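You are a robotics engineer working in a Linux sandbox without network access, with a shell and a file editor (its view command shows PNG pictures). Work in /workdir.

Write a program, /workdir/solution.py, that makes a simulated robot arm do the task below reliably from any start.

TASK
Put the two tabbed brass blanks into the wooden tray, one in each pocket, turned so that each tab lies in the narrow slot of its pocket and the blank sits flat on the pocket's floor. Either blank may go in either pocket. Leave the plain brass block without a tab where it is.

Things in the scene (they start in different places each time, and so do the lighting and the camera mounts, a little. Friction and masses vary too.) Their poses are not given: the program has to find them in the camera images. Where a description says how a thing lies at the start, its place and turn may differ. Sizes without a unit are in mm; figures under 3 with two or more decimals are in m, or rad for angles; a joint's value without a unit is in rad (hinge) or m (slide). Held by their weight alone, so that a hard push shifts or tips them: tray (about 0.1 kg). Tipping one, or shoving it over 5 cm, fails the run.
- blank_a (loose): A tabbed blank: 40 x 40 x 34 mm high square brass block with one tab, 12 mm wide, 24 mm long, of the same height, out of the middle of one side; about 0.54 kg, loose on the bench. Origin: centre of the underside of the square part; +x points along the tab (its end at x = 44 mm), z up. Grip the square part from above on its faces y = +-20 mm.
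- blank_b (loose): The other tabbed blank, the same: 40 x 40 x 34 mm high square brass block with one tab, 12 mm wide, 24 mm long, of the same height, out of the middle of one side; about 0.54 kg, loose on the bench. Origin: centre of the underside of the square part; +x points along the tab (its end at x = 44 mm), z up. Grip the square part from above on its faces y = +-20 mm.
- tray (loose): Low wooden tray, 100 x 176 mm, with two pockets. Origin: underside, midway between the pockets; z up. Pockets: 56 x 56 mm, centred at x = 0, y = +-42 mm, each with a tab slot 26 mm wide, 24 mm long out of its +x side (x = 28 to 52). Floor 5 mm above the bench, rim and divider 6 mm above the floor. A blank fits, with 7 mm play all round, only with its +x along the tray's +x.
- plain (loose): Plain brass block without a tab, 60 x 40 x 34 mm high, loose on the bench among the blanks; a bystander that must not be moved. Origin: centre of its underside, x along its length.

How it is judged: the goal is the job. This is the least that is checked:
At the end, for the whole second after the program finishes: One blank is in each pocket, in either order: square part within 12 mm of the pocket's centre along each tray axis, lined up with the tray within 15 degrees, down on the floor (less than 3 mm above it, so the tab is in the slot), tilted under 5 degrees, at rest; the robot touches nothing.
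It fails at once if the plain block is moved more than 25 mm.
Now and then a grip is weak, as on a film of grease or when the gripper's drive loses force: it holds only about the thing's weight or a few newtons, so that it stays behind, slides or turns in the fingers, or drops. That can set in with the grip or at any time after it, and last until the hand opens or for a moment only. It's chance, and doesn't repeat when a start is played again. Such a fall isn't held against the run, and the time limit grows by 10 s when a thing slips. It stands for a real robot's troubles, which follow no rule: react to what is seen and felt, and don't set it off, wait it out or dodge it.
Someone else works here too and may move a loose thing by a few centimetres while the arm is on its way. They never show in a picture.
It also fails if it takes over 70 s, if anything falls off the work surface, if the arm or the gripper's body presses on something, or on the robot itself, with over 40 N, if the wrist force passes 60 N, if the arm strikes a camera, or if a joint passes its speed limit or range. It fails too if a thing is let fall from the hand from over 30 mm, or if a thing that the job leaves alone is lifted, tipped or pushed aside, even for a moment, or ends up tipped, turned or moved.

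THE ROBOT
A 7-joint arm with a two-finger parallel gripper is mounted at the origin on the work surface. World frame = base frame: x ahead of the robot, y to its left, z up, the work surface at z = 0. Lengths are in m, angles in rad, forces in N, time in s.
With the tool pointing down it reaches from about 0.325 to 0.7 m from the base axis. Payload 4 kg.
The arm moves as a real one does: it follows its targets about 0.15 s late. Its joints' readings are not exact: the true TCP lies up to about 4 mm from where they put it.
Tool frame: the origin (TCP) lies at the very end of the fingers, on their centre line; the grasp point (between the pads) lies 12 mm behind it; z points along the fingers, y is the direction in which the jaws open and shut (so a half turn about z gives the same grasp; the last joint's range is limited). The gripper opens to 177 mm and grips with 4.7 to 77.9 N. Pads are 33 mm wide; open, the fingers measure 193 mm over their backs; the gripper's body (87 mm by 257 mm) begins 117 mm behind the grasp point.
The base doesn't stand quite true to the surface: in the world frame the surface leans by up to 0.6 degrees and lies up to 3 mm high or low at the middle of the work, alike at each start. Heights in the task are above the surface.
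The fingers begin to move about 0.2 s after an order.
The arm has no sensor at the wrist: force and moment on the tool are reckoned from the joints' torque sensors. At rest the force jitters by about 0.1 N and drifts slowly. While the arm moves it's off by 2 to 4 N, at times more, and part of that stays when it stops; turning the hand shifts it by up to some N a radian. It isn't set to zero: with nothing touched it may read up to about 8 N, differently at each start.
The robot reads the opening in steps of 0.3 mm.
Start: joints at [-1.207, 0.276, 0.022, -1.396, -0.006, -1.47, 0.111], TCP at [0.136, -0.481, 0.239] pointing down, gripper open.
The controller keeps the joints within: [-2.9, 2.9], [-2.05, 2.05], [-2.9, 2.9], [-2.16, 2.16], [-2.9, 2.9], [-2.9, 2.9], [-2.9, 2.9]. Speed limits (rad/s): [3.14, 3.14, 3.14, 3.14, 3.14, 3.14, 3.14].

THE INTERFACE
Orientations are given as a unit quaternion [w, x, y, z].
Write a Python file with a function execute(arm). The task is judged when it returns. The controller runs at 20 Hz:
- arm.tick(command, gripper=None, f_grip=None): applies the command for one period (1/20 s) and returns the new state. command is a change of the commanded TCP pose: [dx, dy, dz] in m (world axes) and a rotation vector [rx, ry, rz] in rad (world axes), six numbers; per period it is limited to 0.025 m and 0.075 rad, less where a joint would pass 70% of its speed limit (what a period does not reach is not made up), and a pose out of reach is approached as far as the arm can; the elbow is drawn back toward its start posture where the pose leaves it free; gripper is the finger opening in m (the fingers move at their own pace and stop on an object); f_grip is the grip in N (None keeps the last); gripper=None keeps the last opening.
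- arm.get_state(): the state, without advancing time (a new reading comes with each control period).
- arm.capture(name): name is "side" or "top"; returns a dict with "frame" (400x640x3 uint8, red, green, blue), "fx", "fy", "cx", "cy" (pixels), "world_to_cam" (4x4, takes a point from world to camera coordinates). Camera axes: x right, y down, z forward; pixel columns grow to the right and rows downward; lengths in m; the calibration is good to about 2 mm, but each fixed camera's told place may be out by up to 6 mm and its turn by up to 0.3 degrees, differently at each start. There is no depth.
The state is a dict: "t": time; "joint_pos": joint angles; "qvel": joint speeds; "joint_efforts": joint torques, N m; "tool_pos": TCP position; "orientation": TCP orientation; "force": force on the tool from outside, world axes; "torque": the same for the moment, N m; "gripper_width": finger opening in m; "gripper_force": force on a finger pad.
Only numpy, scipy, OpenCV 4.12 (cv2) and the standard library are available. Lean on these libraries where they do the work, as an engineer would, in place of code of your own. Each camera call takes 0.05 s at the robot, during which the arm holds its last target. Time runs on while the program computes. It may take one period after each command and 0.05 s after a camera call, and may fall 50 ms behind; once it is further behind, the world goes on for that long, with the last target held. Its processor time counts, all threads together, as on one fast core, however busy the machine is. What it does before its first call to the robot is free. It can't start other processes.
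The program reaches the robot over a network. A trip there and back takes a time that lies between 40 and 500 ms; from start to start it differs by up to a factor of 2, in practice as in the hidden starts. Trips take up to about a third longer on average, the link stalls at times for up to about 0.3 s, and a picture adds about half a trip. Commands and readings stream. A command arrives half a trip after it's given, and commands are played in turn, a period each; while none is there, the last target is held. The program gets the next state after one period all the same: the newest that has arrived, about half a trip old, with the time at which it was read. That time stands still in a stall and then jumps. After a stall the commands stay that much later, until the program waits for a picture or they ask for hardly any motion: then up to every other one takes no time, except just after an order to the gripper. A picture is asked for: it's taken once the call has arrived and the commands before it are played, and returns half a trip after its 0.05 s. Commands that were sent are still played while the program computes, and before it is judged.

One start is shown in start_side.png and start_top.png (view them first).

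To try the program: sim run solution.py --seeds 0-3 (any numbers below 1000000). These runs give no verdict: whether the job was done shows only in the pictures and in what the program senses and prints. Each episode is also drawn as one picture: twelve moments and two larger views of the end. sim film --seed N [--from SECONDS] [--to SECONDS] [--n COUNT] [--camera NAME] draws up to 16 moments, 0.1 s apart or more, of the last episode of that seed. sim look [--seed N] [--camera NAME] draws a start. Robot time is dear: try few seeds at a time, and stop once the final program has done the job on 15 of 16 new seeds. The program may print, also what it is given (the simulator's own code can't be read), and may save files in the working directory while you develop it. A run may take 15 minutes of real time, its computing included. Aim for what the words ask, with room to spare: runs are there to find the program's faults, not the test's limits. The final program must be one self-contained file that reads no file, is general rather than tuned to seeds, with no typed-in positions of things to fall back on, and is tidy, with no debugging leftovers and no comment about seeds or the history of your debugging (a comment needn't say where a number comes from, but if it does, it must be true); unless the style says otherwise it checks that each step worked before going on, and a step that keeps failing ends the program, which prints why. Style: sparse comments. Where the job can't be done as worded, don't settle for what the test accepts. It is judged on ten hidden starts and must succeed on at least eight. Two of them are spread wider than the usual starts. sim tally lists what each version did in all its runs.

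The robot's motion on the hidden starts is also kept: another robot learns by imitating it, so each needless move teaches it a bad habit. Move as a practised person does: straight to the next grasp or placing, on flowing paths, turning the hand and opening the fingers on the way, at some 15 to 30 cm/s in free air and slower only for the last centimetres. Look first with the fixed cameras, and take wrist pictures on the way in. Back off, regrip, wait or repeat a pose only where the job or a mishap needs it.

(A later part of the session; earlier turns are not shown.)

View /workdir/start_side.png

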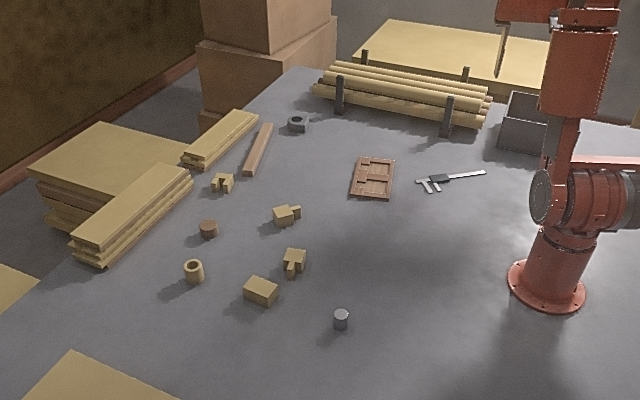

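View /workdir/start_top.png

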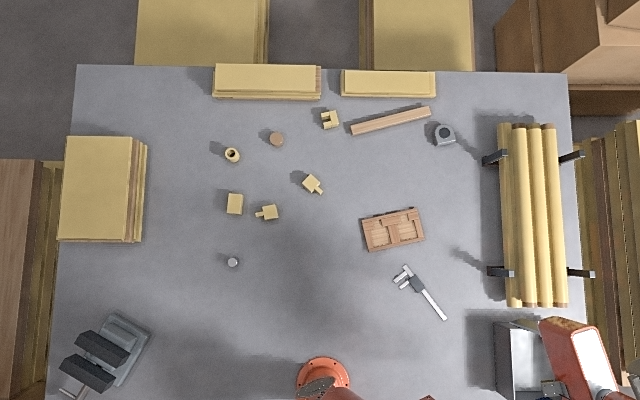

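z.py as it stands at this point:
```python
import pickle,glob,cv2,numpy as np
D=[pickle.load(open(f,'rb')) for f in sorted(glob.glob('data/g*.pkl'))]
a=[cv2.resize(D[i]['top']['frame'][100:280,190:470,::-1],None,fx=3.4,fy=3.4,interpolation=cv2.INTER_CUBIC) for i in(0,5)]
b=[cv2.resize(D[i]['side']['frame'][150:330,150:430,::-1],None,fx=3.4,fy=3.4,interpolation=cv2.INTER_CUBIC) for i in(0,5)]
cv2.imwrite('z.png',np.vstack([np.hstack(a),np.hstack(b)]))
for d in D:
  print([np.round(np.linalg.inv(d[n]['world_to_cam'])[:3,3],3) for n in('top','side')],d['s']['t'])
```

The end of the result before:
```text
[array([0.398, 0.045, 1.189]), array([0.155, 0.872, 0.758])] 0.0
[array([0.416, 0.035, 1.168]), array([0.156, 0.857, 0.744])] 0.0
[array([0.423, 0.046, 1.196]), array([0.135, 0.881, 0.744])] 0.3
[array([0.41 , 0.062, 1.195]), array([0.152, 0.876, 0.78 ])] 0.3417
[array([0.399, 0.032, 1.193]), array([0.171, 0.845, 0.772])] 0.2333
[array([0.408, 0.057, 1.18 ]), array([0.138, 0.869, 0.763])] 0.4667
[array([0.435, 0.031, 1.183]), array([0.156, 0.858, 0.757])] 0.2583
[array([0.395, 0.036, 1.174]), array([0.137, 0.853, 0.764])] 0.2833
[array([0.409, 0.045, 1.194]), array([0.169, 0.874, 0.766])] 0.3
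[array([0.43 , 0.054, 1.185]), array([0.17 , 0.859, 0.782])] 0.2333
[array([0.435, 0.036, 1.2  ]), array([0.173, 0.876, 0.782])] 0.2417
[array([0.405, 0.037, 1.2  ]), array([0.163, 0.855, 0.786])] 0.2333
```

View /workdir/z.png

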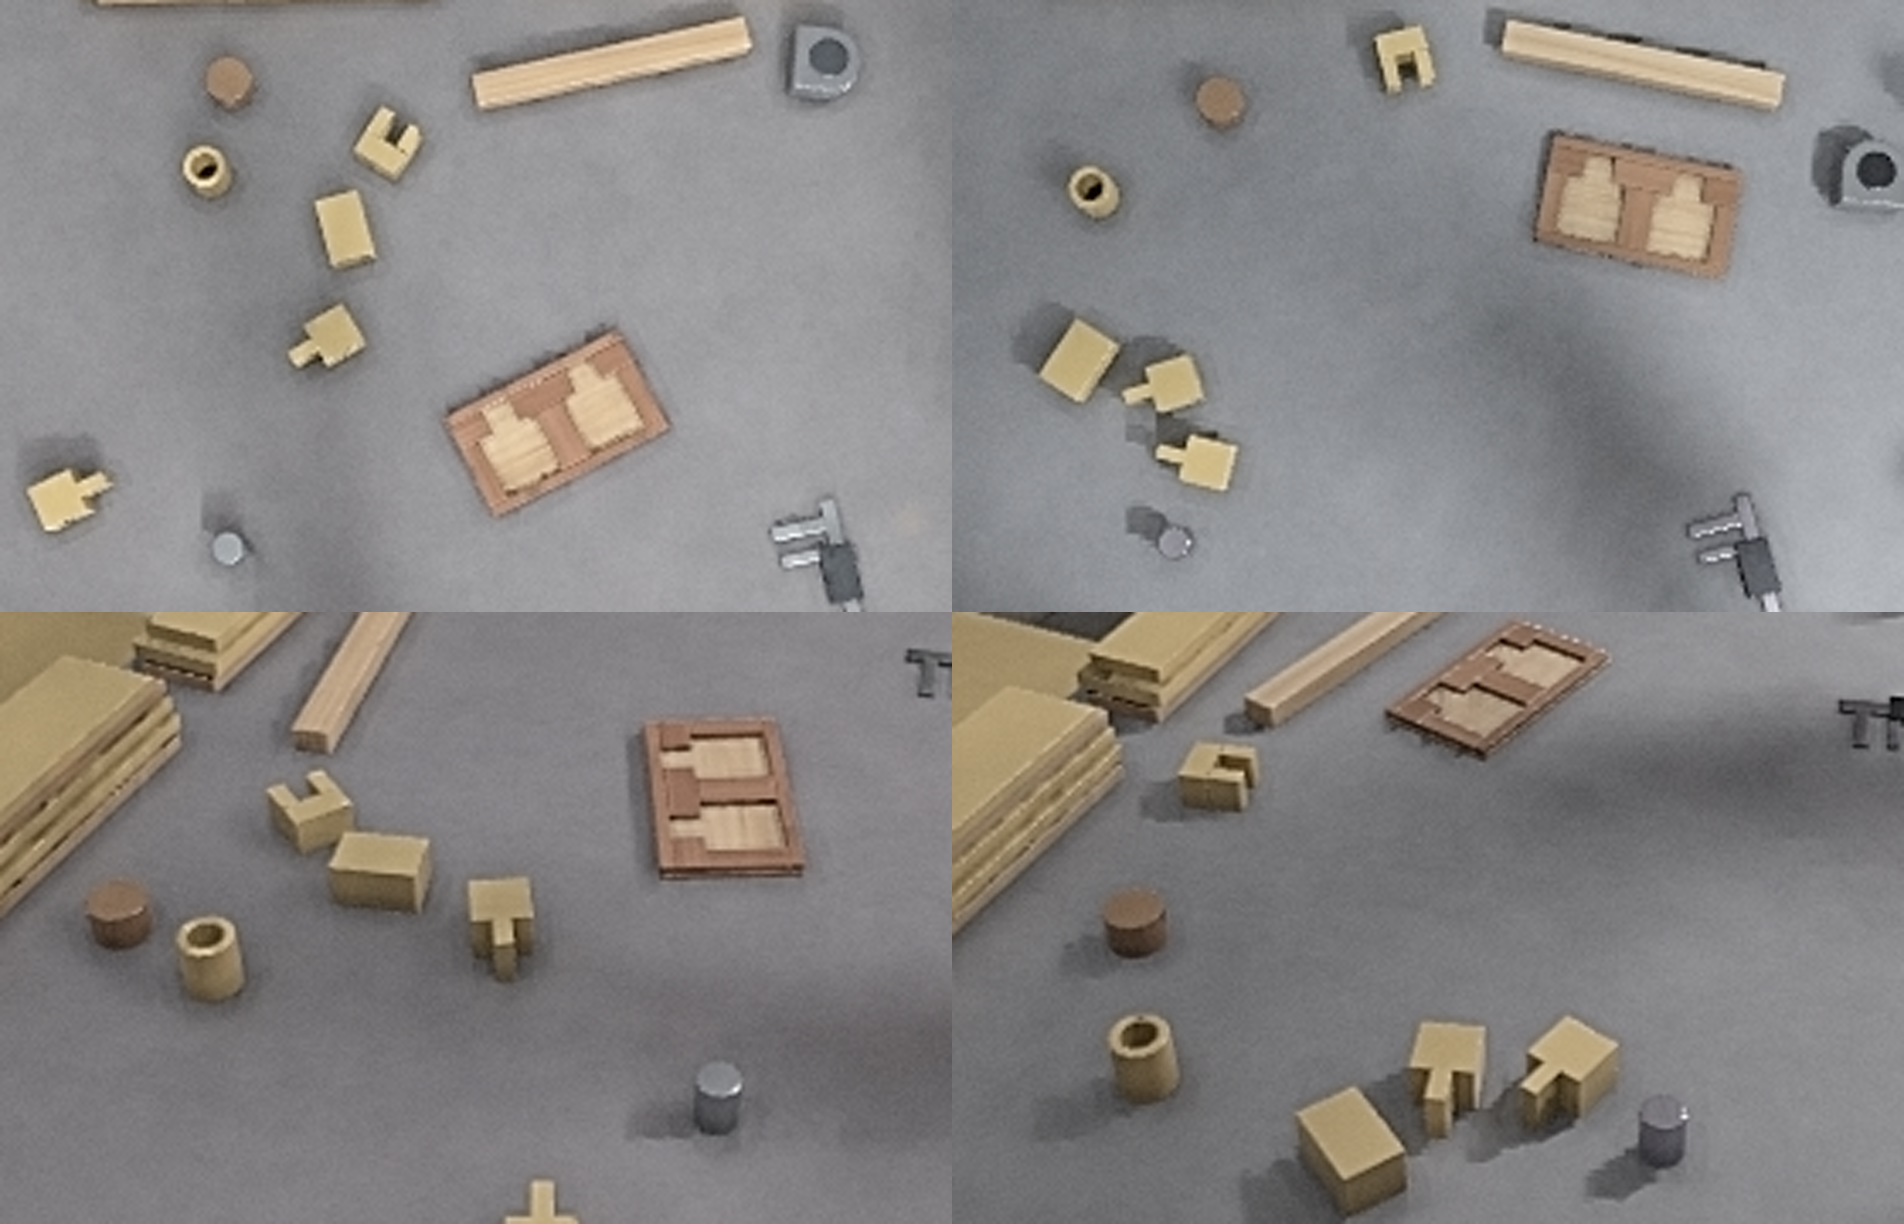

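```bash
cd /workdir; cat > z.py <<'E'
import pickle,glob,cv2,numpy as np
D=[pickle.load(open(f,'rb')) for f in sorted(glob.glob('data/g*.pkl'))]
rows=[]
for im in [D[0]['side']['frame'][130:330,150:430],D[7]['side']['frame'][130:330,150:430],cv2.imread('start_top.png')[100:300,190:470,::-1],D[4]['top']['frame'][100:300,190:470]]:
    f=im.astype(np.float32);L=np.log(f+8);L-=np.median(L.reshape(-1,3)-L.reshape(-1,3)[:,1:2],0)
    y=L[...,1]-L[...,2]; r=L[...,0]-L[...,1]
    g=lambda a:cv2.cvtColor(np.clip(a*255,0,255).astype(np.uint8),cv2.COLOR_GRAY2BGR)
    rows.append(cv2.resize(np.hstack([im[...,::-1],g(y/.7),g(r/.5),g((y-1.5*r)/.4)]),None,fx=1.75,fy=1.75,interpolation=cv2.INTER_NEAREST))
cv2.imwrite('z.png',np.vstack(rows))
im=D[0]['side']['frame']
for n,p in dict(top=(263,220),side=(260,231),floor=(370,215),rim=(362,204),bench=(320,260),copper=(184,234),stick=(260,160)).items():
    c=im[p[1],p[0]].astype(float);L=np.log(c+8);print(n,c,L[1]-L[2],L[0]-L[1])
print(im[220,240:285].T)
E
python3 z.py
```

View /workdir/z.png

```text
top [175. 155. 115.] 0.28156584543434526 0.11573595203465903
side [100.  86.  63.] 0.28061490522868837 0.1388364448542161
floor [200. 173. 144.] 0.17461651041954962 0.1390410484354918
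rim [159. 125. 105.] 0.1629613095094129 0.22764468419500172
bench [113. 110. 113.] -0.025105921131076236 0.025105921131076236
copper [132. 107.  86.] 0.20163734609324635 0.19671029424605369
stick [195. 170. 143.] 0.16450371347716075 0.1314224287497021
[[ 99 100  88  94  96 100  96  85 122 192 184 178 176 179 175 177 173 174
  175 175 170 172 175 175 176 174 177 176 177 178 176 180 177 179 173 141
  122 120 123 125 125 125 125 129 126]
 [ 88  90  79  86  89  93  88  75 109 176 166 159 156 159 155 156 153 154
  155 155 150 152 155 155 156 154 157 156 157 158 156 160 157 160 156 128
  112 113 119 122 123 123 123 126 123]
 [ 74  77  68  77  81  85  77  59  86 147 131 121 117 119 115 116 113 114
  115 115 111 113 115 115 115 114 117 116 116 117 116 121 119 126 128 107
  100 108 119 124 126 126 126 129 127]]
```

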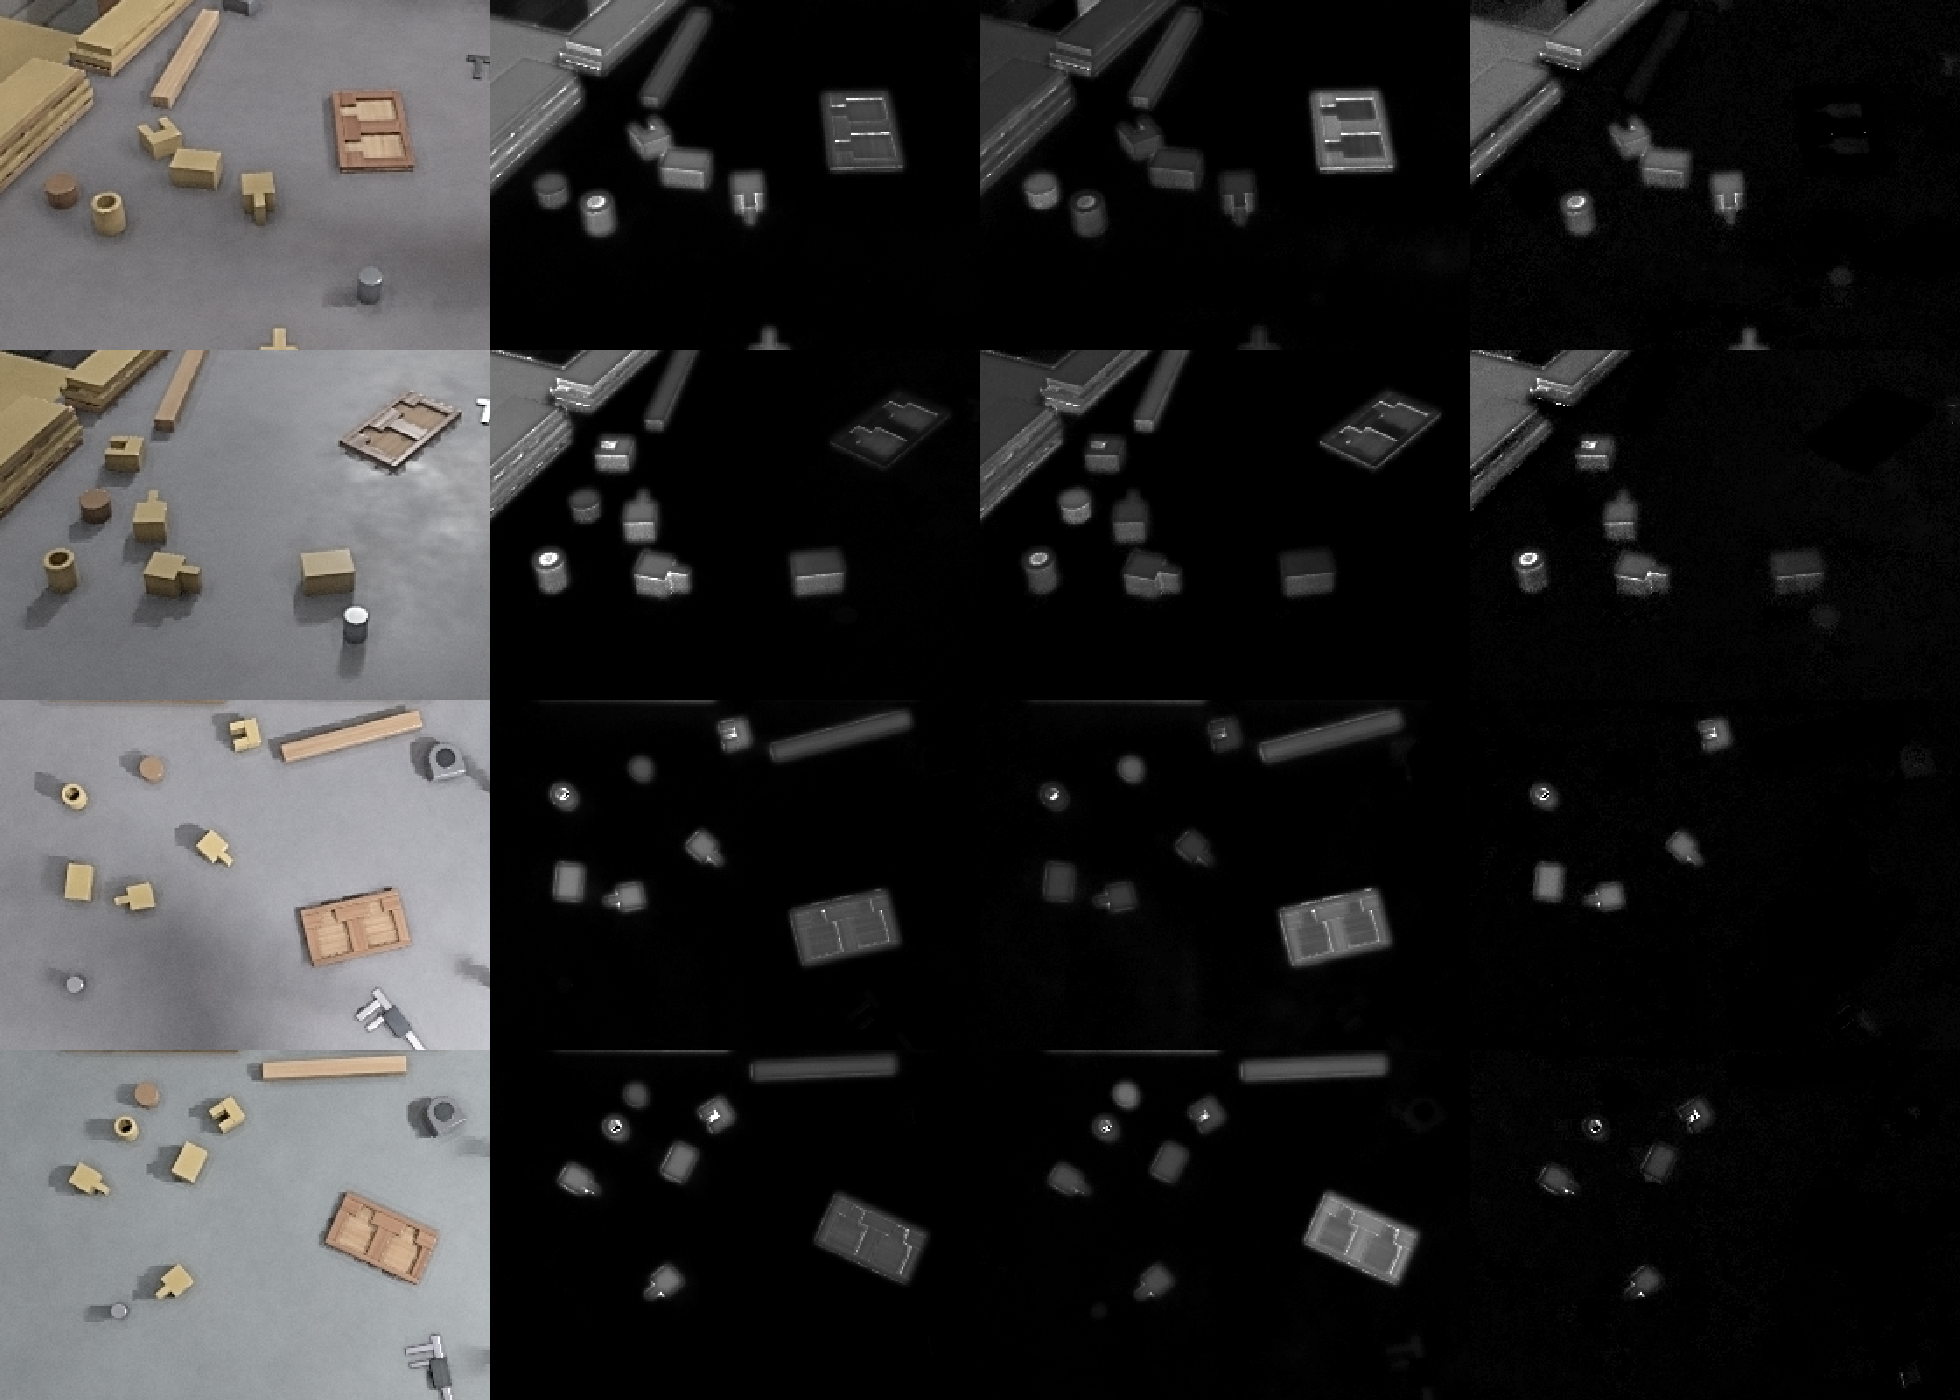

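```bash
cd /workdir; cat > vis.py <<'E'
import cv2
import numpy as np
from scipy.optimize import minimize
from scipy.spatial.transform import Rotation

cv2.setNumThreads(1)

BLANK_H, FLOOR_Z, RIM_Z = 0.034, 0.005, 0.011
POCKET_Y = (-0.042, 0.042)
TX0,TX1=-38,62

def wrap(a):
    return (a + np.pi) % (2 * np.pi) - np.pi

def frame(x, y, yaw, z=0.0):
    c, s = np.cos(yaw), np.sin(yaw)
    return np.array([[c, -s, 0, x], [s, c, 0, y], [0, 0, 1, z], [0, 0, 0, 1.0]])

def apply(T, pts):
    return pts @ T[:3, :3].T + T[:3, 3]

def keyhole(half, neck, end, y=0):
    pts = [(-half, -half), (half, -half), (half, -neck), (end, -neck),
           (end, neck), (half, neck), (half, half), (-half, half)]
    return np.array(pts) + (0, y)

def rectangle(x0, x1, y0, y1):
    return np.array([(x0, y0), (x1, y0), (x1, y1), (x0, y1)])

class Shape:
    """Edge samples, surface samples and solid boxes of a thing; built from sizes in mm."""

    def __init__(self, prisms, boxes, step, colour):
        pts, dirs, weight = [], [], []
        for outline, z0, z1 in prisms:
            for a, b in zip(outline, np.roll(outline, -1, 0)):
                edges = [((*a, z1), (*b, z1), 1.0), ((*a, z0), (*b, z0), 0.5)]
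                if z1 - z0 > 2 * step:
                    edges.append(((*a, z0), (*a, z1), 0.5))
                for p, q, w in edges:
                    d = np.subtract(q, p)
                    n = max(2, round(np.linalg.norm(d) / step))
                    pts += [p + d * (i + 0.5) / n for i in range(n)]
                    dirs += [d / np.linalg.norm(d)] * n
                    weight += [w] * n
        self.pts, self.dirs, self.weight = np.array(pts) / 1e3, np.array(dirs), np.array(weight)
        self.boxes = np.array(boxes, float).reshape(-1, 3, 2) / 1e3
        self.colour = colour
        self.skin = np.array([(x, y, b[2, 1]) for b in self.boxes
                              for x in np.linspace(*b[0], 5)[1:-1] for y in np.linspace(*b[1], 5)[1:-1]])

BLANK = Shape([(keyhole(20, 6, 44), 0, 34)], [(-20, 20, -20, 20, 0, 34), (19, 44, -6, 6, 0, 34)], 5, "brass")
PLAIN = Shape([(rectangle(-30, 30, -20, 20), 0, 34)], [(-30, 30, -20, 20, 0, 34)], 5, "brass")
def make_tray(TX0,TX1):
  return Shape([(rectangle(TX0, TX1, -88, 88), 0, 11), (keyhole(28, 13, 52, -42), 5, 11), (keyhole(28, 13, 52, 42), 5, 11)],
             [(TX0, TX1, -88, 88, 0, 5), (TX0, -28, -88, 88, 0, 11), (52, TX1, -88, 88, 0, 11),
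              (TX0, TX1, -88, -70, 0, 11), (TX0, TX1, 70, 88, 0, 11), (TX0, TX1, -14, 14, 0, 11),
              (28, TX1, -88, -55, 0, 11), (28, TX1, 55, 88, 0, 11), (28, TX1, -29, 29, 0, 11)], 8, "wood")
TRAY=make_tray(TX0,TX1)

def hidden(pts, eye, T, boxes):
    """Which points the boxes, placed at T, hide from the eye."""
    inv = np.linalg.inv(T)
    p = apply(inv, pts)[:, None]
    d = apply(inv, eye) - p + 1e-9
    a, b = (boxes[..., 0] + 2e-4 - p) / d, (boxes[..., 1] - 2e-4 - p) / d
    return (np.maximum(np.minimum(a, b).max(2), 0) < np.maximum(a, b).min(2)).any(1)

def sample(img, uv):
    uv = np.ascontiguousarray(uv, np.float32)
    out = cv2.remap(img, uv.reshape(-1, uv.shape[-2], 2), None, cv2.INTER_CUBIC if uv.ndim == 2 else cv2.INTER_LINEAR)
    return out[0] if uv.ndim == 2 else out

class View:
    def __init__(self, shot):
        self.f = np.array([shot["fx"], shot["fy"]])
        self.c = np.array([shot["cx"], shot["cy"]])
        self.T = np.array(shot["world_to_cam"])
        self.eye = np.linalg.inv(self.T)[:3, 3]
        rgb = shot["frame"].astype(np.float32)
        rgb *= (lambda m: m.mean() / m)(np.median(rgb[120:330:4, 200:480:4].reshape(-1, 3), 0))
        grey = cv2.cvtColor(rgb, cv2.COLOR_RGB2GRAY)
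        soft = cv2.GaussianBlur(grey, (0, 0), 1.2) + 30
        yellow, red = (rgb[..., 1] - rgb[..., 2]) / soft, (rgb[..., 0] - rgb[..., 1]) / soft
        self.yellow,self.red=yellow,red
        self.colour = {"brass": np.clip((yellow - 1.2 * np.abs(red)) / 0.05, 0, 1),
                       "wood": np.clip(np.minimum(red, 2*yellow) / 0.05, 0, 1) * np.clip((1.7 * red - yellow) / 0.03, 0, 1)}
        level = cv2.GaussianBlur(np.sqrt(grey), (0, 0), 0.6)
        self.grad = np.dstack([cv2.Scharr(level, -1, 1, 0, scale=1 / 32), cv2.Scharr(level, -1, 0, 1, scale=1 / 32)])

    def project(self, pts):
        p = apply(self.T, pts)
        return p[..., :2] / p[..., 2:] * self.f + self.c

    def on_plane(self, uv, z):
        ray = np.concatenate([(uv - self.c) / self.f, np.ones_like(uv[..., :1])], -1) @ self.T[:3, :3]
        return self.eye + ray * (z - self.eye[2]) / ray[..., 2:]

    def outline(self, shape, T, screens=()):
        """The visible edge samples: place on the shape, normal in the picture, weight."""
        pts = apply(T, shape.pts)
        seen = ~hidden(pts, self.eye, T, shape.boxes)
        for S, boxes in screens:
            seen &= ~hidden(pts, self.eye, S, boxes)
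        along = (self.project(pts + 1e-3 * shape.dirs @ T[:3, :3].T) - self.project(pts))[seen]
        length = np.linalg.norm(along, axis=1) + 1e-9
        return shape.pts[seen], along[:, ::-1] * (1, -1) / length[:, None], shape.weight[seen] * length

    def edge_score(self, uv, normal, weight):
        g = sample(self.grad, uv)
        across = np.abs(g[..., 0] * normal[:, 0] + g[..., 1] * normal[:, 1])
        along = np.abs(g[..., 0] * normal[:, 1] - g[..., 1] * normal[:, 0])
        r = np.maximum(across - 0.7*along, 0)
        return r / (r + 0.3) @ weight / (weight.sum() + 1e-9)

    def search(self, shape, near, radius, z=0.0, screens=(), yaws=np.radians(np.arange(0, 360, 8))):
        top = z + shape.boxes[:, 2, 1].max()
        colour = self.colour[shape.colour]
        uv = np.argwhere(colour > 0.3)[:, ::-1].astype(float)
        uv = uv[np.linalg.norm(self.on_plane(uv, top)[:, :2] - near, axis=1) < radius]
        if not len(uv):
            return 0.0, None
        near = self.on_plane(uv.mean(0), top)[:2]
        shifts = (uv - uv.mean(0)).astype(np.float32)[:, None]
        best = []
        for yaw in yaws:
            T = frame(*near, yaw, z)
            pts, normal, weight = self.outline(shape, T)
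            score = self.edge_score(self.project(apply(T, pts)).astype(np.float32) + shifts, normal, weight)
            score *= 0.5 + 0.5 * sample(colour, self.project(apply(T, shape.skin)).astype(np.float32) + shifts).mean(1)
            i = score.argmax()
            best.append((score[i], *self.on_plane(uv[i], top)[:2], yaw))
        best = np.array(best)
        peaks = best[(best[:, 0] >= np.roll(best[:, 0], 1)) & (best[:, 0] >= np.roll(best[:, 0], -1))]
        peaks = peaks[np.argsort(-peaks[:, 0])[:2]]
        return max((self.fit(shape, p[1:], z, screens) for p in peaks), key=lambda r: r[0])

    def fit(self, shape, pose, z=0.0, screens=()):
        pts, normal, weight = self.outline(shape, frame(*pose, z), screens)
        if len(pts) < 10:
            return 0.0, pose
        unit = np.array([0.002, 0.002, 0.002 / np.abs(shape.pts).max()])
        cost = lambda d: -self.edge_score(self.project(apply(frame(*(pose + d * unit), z), pts)), normal, weight)
        r = minimize(cost, np.zeros(3), method="Nelder-Mead",
                     options=dict(initial_simplex=np.vstack([np.zeros(3), np.eye(3)]) - 0.25, xatol=0.05, fatol=1e-3))
        return -r.fun, pose + r.x * unit

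    def blobs(self, colour, z, lo, hi):
        _, _, stats, centres = cv2.connectedComponentsWithStats((self.colour[colour] > 0.5).astype(np.uint8))
        p = self.on_plane(centres, z)
        area = stats[:, 4] * apply(self.T, p)[:, 2] ** 2 / self.f.prod()
        r=np.hypot(p[:,0],p[:,1])
        keep = (area > lo) & (area < hi) & (r>0.2)&(r<0.8)
        return p[keep, :2], area[keep]
E
cat > t1.py <<'E'
import pickle,glob,time
from vis import *
np.set_printoptions(precision=1,suppress=True,linewidth=150)
D=[pickle.load(open(f,'rb')) for f in sorted(glob.glob('data/g*.pkl'))]
for k,d in enumerate(D):
    t=time.time()
    v,s=View(d['top']),View(d['side'])
    print('---',k,time.time()-t)
    for p,a in zip(*v.blobs('brass',.034,6e-4,.009)):
        t=time.time()
        sc,q=v.search(BLANK,p,.02);t=time.time()-t; sp,qp=v.search(PLAIN,p,.02)
        sh=BLANK
        if sp>sc: sh,q=PLAIN,qp
        s2,q2=s.search(sh,q[:2],.06 if sh is BLANK and sc>.45 else .02)
        print('B' if sh is BLANK else 'P','%.2f %.2f %.2f'%(sc,sp,s2),int(a*1e6),q*(1e3,1e3,57.3),(q2-q)*(1e3,1e3,57.3),'%.3f'%t)
    for p,a in zip(*v.blobs('wood',.011,.008,.03)):
        t=time.time()
        sc,q=v.search(TRAY,p,.025,yaws=np.radians(np.arange(0,360,4)));t=time.time()-t
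        s2,q2=s.search(TRAY,q[:2],.025,yaws=q[2]+np.radians(np.arange(-8,9,4)))
        print('T','%.2f %.2f'%(sc,s2),int(a*1e6),q*(1e3,1e3,57.3),(q2-q)*(1e3,1e3,57.3),'%.3f'%t)
E
python3 t1.py
```

```text
--- 0 0.06897616386413574
P 0.36 0.42 0.36 4061 [ 788.  -153.2  100.4] [-12.6   5.1  -1.7] 0.075
P 0.49 0.52 0.44 3246 [712.8  77.3 152.5] [ -1.2  -0.8 172.8] 0.057
P 0.36 0.40 0.42 1993 [680.3 235.7 222.3] [ 2.3 10.8 85.7] 0.069
P 0.48 0.75 0.69 3648 [631.8 119.  194.5] [   0.1   -3.7 -180.5] 0.066
B 0.76 0.58 0.64 3301 [534.7 128.4 119.3] [ 2.  -4.  -0.3] 0.067
P 0.38 0.43 0.44 1522 [ 466.8 -108.5   15.9] [-10.7  22.4  28.1] 0.071
P 0.39 0.43 0.45 1343 [426.7 -29.7 217.2] [-10.5  18.3 -11.7] 0.069
B 0.72 0.54 0.74 3249 [392.6 372.8 293.5] [ 3.8 -6.6  0. ] 0.065
Traceback (most recent call last):
  File "/workdir/t1.py", line 15, in <module>
    print('B' if sh is BLANK else 'P','%.2f %.2f %.2f'%(sc,sp,s2),int(a*1e6),q*(1e3,1e3,57.3),(q2-q)*(1e3,1e3,57.3),'%.3f'%t)
                                                                                               ~~^~
TypeError: unsupported operand type(s) for -: 'NoneType' and 'float'
```

```bash
cd /workdir; cat > t2.py <<'E'
import pickle,glob,time
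from vis import *
D=[pickle.load(open(f,'rb')) for f in sorted(glob.glob('data/g*.pkl'))]
rows=[]
for n in('top','side'):
  ims=[]
  for d in D:
    v=View(d[n]); h=np.degrees(np.arctan2(v.yellow,v.red)); m=np.hypot(v.yellow,v.red)
    im=cv2.applyColorMap(np.clip(h/90*255,0,255).astype(np.uint8),cv2.COLORMAP_JET)*np.clip(m/.15,0,1)[...,None]
    ims.append(im[90:360,150:470].astype(np.uint8))
  rows+=[np.hstack(ims[:6]),np.hstack(ims[6:])]
cv2.imwrite('z.png',np.vstack(rows))
E
python3 t2.py
```

View /workdir/z.png

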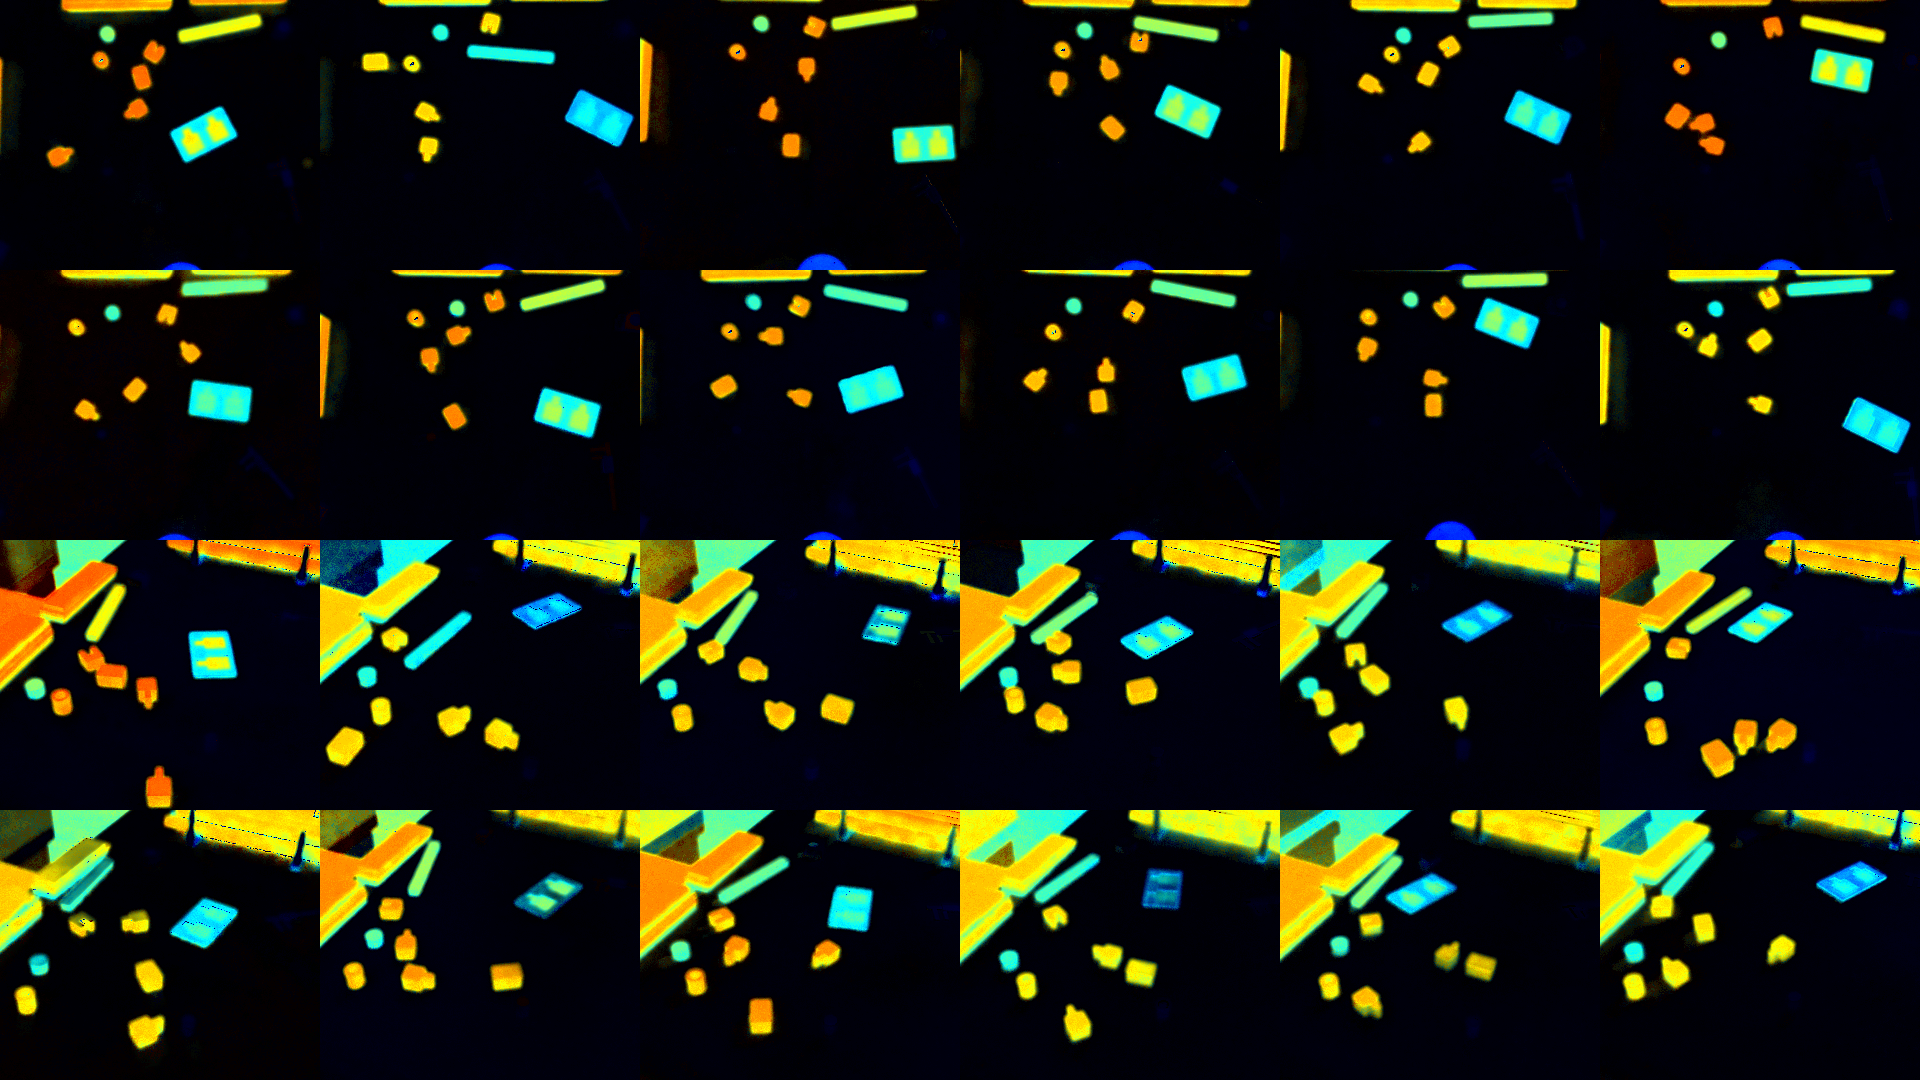

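```bash
cd /workdir; python3 - <<'E'
s=open('vis.py').read()
a=s.index('        self.yellow,self.red'); b=s.index('        level =')
s=s[:a]+'''        hue, vivid = np.degrees(np.arctan2(yellow, red)), np.clip(np.hypot(yellow, red) / 0.04 - 1, 0, 1)
        self.colour = {"brass": vivid * np.clip(np.minimum(hue - 44, 95 - hue) / 8, 0, 1),
                       "wood": vivid * np.clip(np.minimum(hue - 12, 66 - hue) / 8, 0, 1)}
'''+s[b:]
s=s.replace('np.float32)\n        rgb *=','np.float32)\n        rgb *=')
open('vis.py','w').write(s)
E
cat vis.py > probe.py; cat >> probe.py <<'E'
import pickle,time
def execute(arm):
    s=arm.get_state(); v=View(arm.capture('top'))
    log=[];shots=[]
    cmd=s['tool_pos'].copy()
    R=Rotation.from_quat(s['orientation'],scalar_first=True)
    def tick(d,r=(0,0,0),g=None,tag=''):
        s=arm.tick([*d,*r],g); cmd[:]+=d; log.append((cmd.copy(),s,tag)); return s
    def move(p,r=np.zeros(3),g=None,v=.2):
        d=np.array(p)-cmd; n=int(max(np.linalg.norm(d)/v*20*1.3,np.linalg.norm(r)*30,10))
        w=np.diff((1-np.cos(np.linspace(0,np.pi,n+1)))/2)
        for k in w: tick(d*k,r*k,g)
    mag=cv2.dilate(np.linalg.norm(v.grad,axis=2),np.ones((21,21)))
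    G=np.array([(x,y,0) for x in np.arange(.34,.67,.01) for y in np.arange(-.36,.4,.01) if .36<np.hypot(x,y)<.69])
    G=G[sample(mag,v.project(G))<.35]
    want=[(.38,-.3),(.58,-.3),(.62,-.1),(.4,-.05),(.55,.05),(.6,.25),(.36,.34)]
    Rd=Rotation.from_euler('xz',[np.pi,0])
    first=True
    for w in want:
        p=G[np.linalg.norm(G[:,:2]-w,axis=1).argmin()]
        move(p+(0,0,.08),(Rd*R.inv()).as_rotvec() if first else np.zeros(3),.02); first=False
        move(p+(0,0,.012))
        for _ in range(6): s=tick(np.zeros(3))
        f0=s['force'][2]
        for i in range(60):
            s=tick(np.array([0,0,-.0004]),tag='touch')
            if s['force'][2]-f0>7: break
        for _ in range(5): s=tick(np.zeros(3),tag='hold')
        print(p,cmd,s['tool_pos'],s['force'][2]-f0)
        shots.append((s,arm.capture('side'),arm.capture('top')))
        move(p+(0,0,.08))
    pickle.dump((log,shots),open('/workdir/data/p%d.pkl'%time.time_ns(),'wb'))
E
sim run probe.py --seeds 3; cat > pl.py <<'E'
import pickle,glob,numpy as np,cv2
np.set_printoptions(precision=1,suppress=True,linewidth=170)
log,shots=pickle.load(open(sorted(glob.glob('data/p*.pkl'))[-1],'rb'))
for i,(c,s,t) in enumerate(log[:150]):
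    if i>75 or i%3==0: print(i,'%.2f'%s['t'],c*1e3,s['tool_pos']*1e3,s['force'],'%.1f'%(s['gripper_width']*1e3),t)
cv2.imwrite('z.png',np.vstack([np.hstack([shots[i][k]['frame'][...,::-1] for i in (0,3,5)]) for k in(1,2)]))
E
python3 pl.py
```

View /workdir/z.png

```text
seed 3: ran (44.73 s)
  peaks (forces smoothed over 0.04 s; joint_speed as a share of its limit): {'wrist_N': 27.56, 'joint_speed': 0.24}; upsets: ['blank_a was moved 25 mm at 14.9 s']
  printed:
    [ 0.38 -0.17  0.  ] [ 0.38   -0.17   -0.0064] [ 3.78862803e-01 -1.71148558e-01 -3.28488863e-04] 26.032329401171392
    [ 0.58 -0.3   0.  ] [ 0.58  -0.3   -0.008] [ 0.5788574  -0.30112901 -0.00112841] 15.032556407894617
    [ 0.62 -0.1   0.  ] [ 0.62 -0.1  -0.01] [ 0.61885413 -0.10115947 -0.00213211] 18.00704384615973
    [ 0.4  -0.05  0.  ] [ 0.4    -0.05   -0.0068] [ 0.39884581 -0.05113891 -0.00093783] 26.010514242500182
    [0.55 0.05 0.  ] [ 0.55    0.05   -0.0088] [ 0.54884965  0.04883988 -0.00224798] 18.603340012072707
    [0.6  0.25 0.  ] [ 0.6   0.25 -0.01] [ 0.59885824  0.24882899 -0.00319635] 14.55651646833955
    [0.36 0.38 0.  ] [ 0.36    0.38   -0.0096] [ 0.35885823  0.37884261 -0.00216874] 21.58264332058303
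seed 3 drawn, picture: /workdir/pics/film_13_3.png
1 run
0 0.18 [ 137.  -479.8  234.7] [ 136.8 -480.1  234.8] [0.7 0.7 1.5] 177.3 
3 0.33 [ 140.  -476.1  232.9] [ 136.8 -480.   234.7] [0.8 1.  1.4] 177.3 
6 0.48 [ 146.4 -467.9  228.8] [ 137.8 -478.8  234.7] [0.5 0.  1.7] 169.4 
9 0.62 [ 156.1 -455.5  222.6] [ 140.7 -474.   233.5] [-0.4 -2.   1. ] 142.6 
12 0.78 [ 168.8 -439.3  214.5] [ 148.9 -464.1  229.4] [ 0.2 -1.  -1.1] 112.8 
15 0.93 [ 184.2 -419.7  204.7] [ 160.1 -450.2  222.9] [ 0.2 -1.7 -1.9] 82.8 
18 1.07 [ 201.7 -397.4  193.6] [ 173.4 -433.4  214.7] [-0.3 -1.  -0.5] 52.7 
21 1.23 [ 220.8 -373.   181.4] [ 190.3 -412.1  204.1] [-0.3 -1.3  0.5] 23.9 
24 1.37 [ 241.1 -347.1  168.5] [ 206.4 -391.7  194. ] [-0.3 -0.5  0.6] 20.3 
27 1.52 [ 261.9 -320.6  155.2] [ 227.  -365.5  180.9] [-0.1 -2.3  0.3] 20.0 
30 1.68 [ 282.6 -294.3  142.1] [ 247.4 -339.4  168. ] [-1.9  0.5 -0.6] 20.0 
33 1.82 [ 302.5 -268.8  129.3] [ 268.1 -313.   154.8] [-0.8 -0.9 -0.2] 20.0 
36 1.97 [ 321.2 -245.   117.4] [ 287.4 -288.4  142.6] [ 0.7 -1.6 -0.5] 20.0 
39 2.12 [ 338.  -223.5  106.7] [ 307.  -263.5  131. ] [-1.2 -1.8 -0.7] 20.0 
42 2.26 [ 352.5 -205.    97.5] [ 324.2 -241.2  120.9] [-1.1  0.5 -0.2] 20.0 
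45 2.42 [ 364.3 -190.    90. ] [ 342.6 -217.2  109.5] [-0.1 -0.8 -1.3] 20.0 
48 2.58 [ 372.9 -179.    84.5] [ 356.  -200.   100.8] [-1.3  0.2  0.4] 20.0 
51 2.73 [ 378.2 -172.3   81.1] [ 366.4 -186.8   93.1] [-1.4 -1.1 -1.2] 20.0 
54 2.88 [ 380. -170.   80.] [ 374.3 -176.7   87.6] [-0.3 -1.4  1.2] 20.0 
57 3.01 [ 380. -170.   66.] [ 377.2 -172.2   84.5] [-0.1 -1.2 -0.5] 20.0 
60 3.17 [ 380.  -170.    35.5] [ 378.6 -171.3   80.4] [ 0.3 -1.1  1.8] 20.0 
63 3.33 [ 380.  -170.    13.7] [ 379.3 -171.3   57.1] [-1.3 -0.5  0.9] 20.0 
66 3.48 [ 380. -170.   12.] [ 378.5 -171.2   30. ] [0.5 0.2 0.3] 20.0 
69 3.63 [ 380. -170.   12.] [ 377.5 -172.6   17.8] [-1.5  0.1 -0.9] 20.0 
72 3.77 [ 380.  -170.    11.2] [ 378.3 -172.3   16.1] [-1.9  0.3 -0.3] 20.0 touch
75 3.92 [ 380. -170.   10.] [ 377.3 -171.4   15. ] [-1.4  0.7 -0.2] 20.0 touch
76 3.98 [ 380.  -170.     9.6] [ 377.1 -171.1   14.6] [-1.4  1.  -0.2] 20.0 touch
77 4.03 [ 380.  -170.     9.2] [ 376.9 -170.9   14.1] [-1.3  1.  -0.4] 20.0 touch
78 4.06 [ 380.  -170.     8.8] [ 377.  -170.9   13.9] [-1.5  0.9 -0.1] 20.0 touch
79 4.12 [ 380.  -170.     8.4] [ 377.5 -170.9   13.5] [-1.8  0.6  0.3] 20.0 touch
80 4.17 [ 380. -170.    8.] [ 377.8 -171.    13.3] [-1.6  0.9  0.3] 20.0 touch
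81 4.23 [ 380.  -170.     7.6] [ 378.1 -171.    12.9] [-1.9  0.9  0.5] 20.0 touch
82 4.28 [ 380.  -170.     7.2] [ 378.3 -171.    12.6] [-2.   1.   0.4] 20.0 touch
83 4.33 [ 380.  -170.     6.8] [ 378.4 -171.1   12.2] [-2.4  0.7  0.3] 20.0 touch
84 4.37 [ 380.  -170.     6.4] [ 378.5 -171.1   12. ] [-2.3  0.6  0.6] 20.0 touch
85 4.42 [ 380. -170.    6.] [ 378.6 -171.1   11.5] [-2.7  0.7  0.7] 20.0 touch
86 4.47 [ 380.  -170.     5.6] [ 378.6 -171.1   11.2] [-2.7  0.6  0.9] 20.0 touch
87 4.52 [ 380.  -170.     5.2] [ 378.7 -171.1   10.8] [-2.8  0.6  1.2] 20.0 touch
88 4.57 [ 380.  -170.     4.8] [ 378.7 -171.1   10.5] [-2.7  0.5  1.1] 20.0 touch
89 4.62 [ 380.  -170.     4.4] [ 378.8 -171.1   10. ] [-2.6  0.9  1.3] 20.0 touch
90 4.67 [ 380. -170.    4.] [ 378.8 -171.1    9.6] [-2.9  0.9  1.1] 20.0 touch
91 4.72 [ 380.  -170.     3.6] [ 378.8 -171.1    9.3] [-2.9  1.   1.2] 20.0 touch
92 4.77 [ 380.  -170.     3.2] [ 378.8 -171.1    8.9] [-2.9  1.1  1.2] 20.0 touch
93 4.83 [ 380.  -170.     2.8] [ 378.8 -171.1    8.4] [-3.   1.5  1.6] 20.0 touch
94 4.88 [ 380.  -170.     2.4] [ 378.8 -171.2    8. ] [-2.7  1.6  1.5] 20.0 touch
95 4.92 [ 380. -170.    2.] [ 378.8 -171.2    7.7] [-2.9  1.3  1.4] 20.0 touch
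96 4.97 [ 380.  -170.     1.6] [ 378.8 -171.2    7.3] [-3.   1.4  1. ] 20.0 touch
97 5.03 [ 380.  -170.     1.2] [ 378.8 -171.2    6.8] [-2.7  1.2  0.9] 20.0 touch
98 5.08 [ 380.  -170.     0.8] [ 378.8 -171.2    6.4] [-1.9  1.1  0.9] 20.0 touch
99 5.12 [ 380.  -170.     0.4] [ 378.8 -171.2    6.1] [-2.   1.1  1.1] 20.0 touch
100 5.17 [ 380. -170.    0.] [ 378.8 -171.2    5.7] [-1.9  1.3  0.5] 20.0 touch
101 5.23 [ 380.  -170.    -0.4] [ 378.8 -171.2    5.2] [-1.9  1.7  0.4] 20.0 touch
102 5.28 [ 380.  -170.    -0.8] [ 378.8 -171.2    4.8] [-1.8  1.7  0.3] 20.0 touch
103 5.33 [ 380.  -170.    -1.2] [ 378.8 -171.2    4.4] [-1.7  1.6  0.6] 20.0 touch
104 5.38 [ 380.  -170.    -1.6] [ 378.8 -171.2    4. ] [-1.6  1.3  0.5] 20.0 touch
105 5.42 [ 380. -170.   -2.] [ 378.8 -171.2    3.7] [-1.6  1.2  0.4] 20.0 touch
106 5.47 [ 380.  -170.    -2.4] [ 378.8 -171.2    3.2] [-1.4  1.3  0.5] 20.0 touch
107 5.53 [ 380.  -170.    -2.8] [ 378.8 -171.2    2.8] [-1.1  1.4  0.4] 20.0 touch
108 5.58 [ 380.  -170.    -3.2] [ 378.8 -171.2    2.4] [-1.   1.4  0.6] 20.0 touch
109 5.62 [ 380.  -170.    -3.6] [ 378.8 -171.2    2. ] [-0.7  1.2  0.3] 20.0 touch
110 5.67 [ 380. -170.   -4.] [ 378.9 -171.2    1.6] [-0.4  1.1  0.6] 20.0 touch
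111 5.73 [ 380.  -170.    -4.4] [ 378.8 -171.2    1.2] [-0.3  1.2  1. ] 20.0 touch
112 5.78 [ 380.  -170.    -4.8] [ 378.8 -171.2    0.8] [-0.   1.1  0.8] 20.0 touch
113 5.83 [ 380.  -170.    -5.2] [ 378.8 -171.2    0.4] [0.2 0.9 0.8] 20.0 touch
114 5.88 [ 380.  -170.    -5.6] [ 378.9 -171.2   -0. ] [-0.   1.1  0.3] 20.0 touch
115 5.92 [ 380. -170.   -6.] [ 378.8 -171.2   -0.1] [-1.   1.9  5.2] 20.0 touch
116 5.98 [ 380.  -170.    -6.4] [ 378.9 -171.2   -0.2] [-1.8  2.6 10.9] 20.0 touch
117 6.03 [ 380.  -170.    -6.4] [ 378.9 -171.2   -0.2] [-2.6  2.9 13.9] 20.0 hold
118 6.08 [ 380.  -170.    -6.4] [ 378.9 -171.2   -0.3] [-3.3  3.3 17.7] 20.0 hold
119 6.11 [ 380.  -170.    -6.4] [ 378.9 -171.2   -0.3] [-3.9  3.7 20.2] 20.0 hold
120 6.17 [ 380.  -170.    -6.4] [ 378.9 -171.1   -0.3] [-4.6  4.  24. ] 20.0 hold
121 6.23 [ 380.  -170.    -6.4] [ 378.9 -171.1   -0.3] [-5.   4.1 25.2] 20.0 hold
122 6.63 [ 380.  -170.    -4.7] [ 378.9 -171.1   -0.3] [-5.1  4.4 25.9] 20.0 
123 6.69 [ 380.  -170.     0.5] [ 378.9 -171.1   -0.3] [-5.3  4.4 25.9] 20.0 
124 6.73 [ 380.  -170.     8.5] [ 378.9 -171.1   -0.3] [-5.2  4.4 25.5] 20.0 
125 6.78 [ 380.  -170.    18.9] [ 378.9 -171.1   -0.3] [-5.8  4.2 23.5] 20.0 
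126 6.84 [ 380.  -170.    30.7] [ 378.9 -171.1   -0. ] [-1.7  1.5  0.2] 20.0 
127 6.89 [ 380.  -170.    42.9] [ 378.6 -171.3    2.6] [-0.2  0.8 -3. ] 20.0 
128 6.93 [ 380.  -170.    54.7] [ 378.3 -171.1    7.5] [-1.1  1.2 -2.8] 20.0 
129 6.97 [ 380.  -170.    65.1] [ 378.4 -171.1   14.1] [-1.1  0.1 -2.2] 20.0 
130 7.03 [ 380.  -170.    73.1] [ 378.7 -171.1   23.9] [-1.  -0.8 -1.9] 20.0 
131 7.08 [ 380.  -170.    78.3] [ 379.1 -171.3   34.9] [-1.3 -1.  -0.8] 20.0 
132 7.12 [ 380. -170.   80.] [ 379.5 -171.4   46.2] [-0.4 -1.4 -2.3] 20.0 
133 7.19 [ 380.5 -170.3   80. ] [ 379.9 -171.6   60.1] [ 0.1  0.5 -1. ] 20.0 
134 7.24 [ 382.  -171.3   80. ] [ 380.1 -171.6   68.5] [ 1.1 -0.3 -1. ] 20.0 
135 7.28 [ 384.6 -173.    80. ] [ 380.2 -171.7   72.9] [-0.5 -0.4 -0.5] 20.0 
136 7.32 [ 388.1 -175.3   80. ] [ 380.2 -171.6   76.7] [-1.3  0.  -1.5] 20.0 
137 7.32 [ 392.6 -178.2   80. ] [ 380.2 -171.6   76.7] [-1.3  0.  -1.5] 20.0 
138 7.44 [ 397.9 -181.7   80. ] [ 381.4 -172.    81.7] [-2.7  0.1 -2.8] 20.0 
139 7.48 [ 404.1 -185.7   80. ] [ 382.7 -172.7   83.1] [-2.  -0.3 -2.2] 20.0 
140 7.54 [ 411.1 -190.2   80. ] [ 384.  -173.3   83.9] [-2.2  0.4 -1.9] 20.0 
141 7.57 [ 418.8 -195.2   80. ] [ 384.8 -173.6   84. ] [-2.  -0.1 -1.8] 20.0 
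142 7.64 [ 427.1 -200.6   80. ] [ 389.6 -175.4   84.2] [-1.8  1.5 -1.2] 20.0 
143 7.69 [ 436.  -206.4   80. ] [ 393.7 -178.6   84.2] [-1.5  1.2 -0.1] 20.0 
144 7.73 [ 445.3 -212.4   80. ] [ 397.7 -181.8   84.2] [-1.6  0.7 -0.4] 20.0 
145 7.77 [ 454.9 -218.7   80. ] [ 401.4 -184.6   84.2] [-2.2  1.7 -1.7] 20.0 
146 7.84 [ 464.9 -225.2   80. ] [ 411.1 -191.7   84.2] [-1.8  1.  -1. ] 20.0 
147 7.89 [ 474.9 -231.7   80. ] [ 418.7 -196.5   84.2] [-2.   0.5 -0.9] 20.0 
148 7.93 [ 485.1 -238.3   80. ] [ 425.5 -200.7   84.2] [-1.4  1.2  0.3] 20.0 
149 7.99 [ 495.1 -244.8   80. ] [ 435.8 -207.    84.1] [-3.3  2.1 -0.9] 20.0
```

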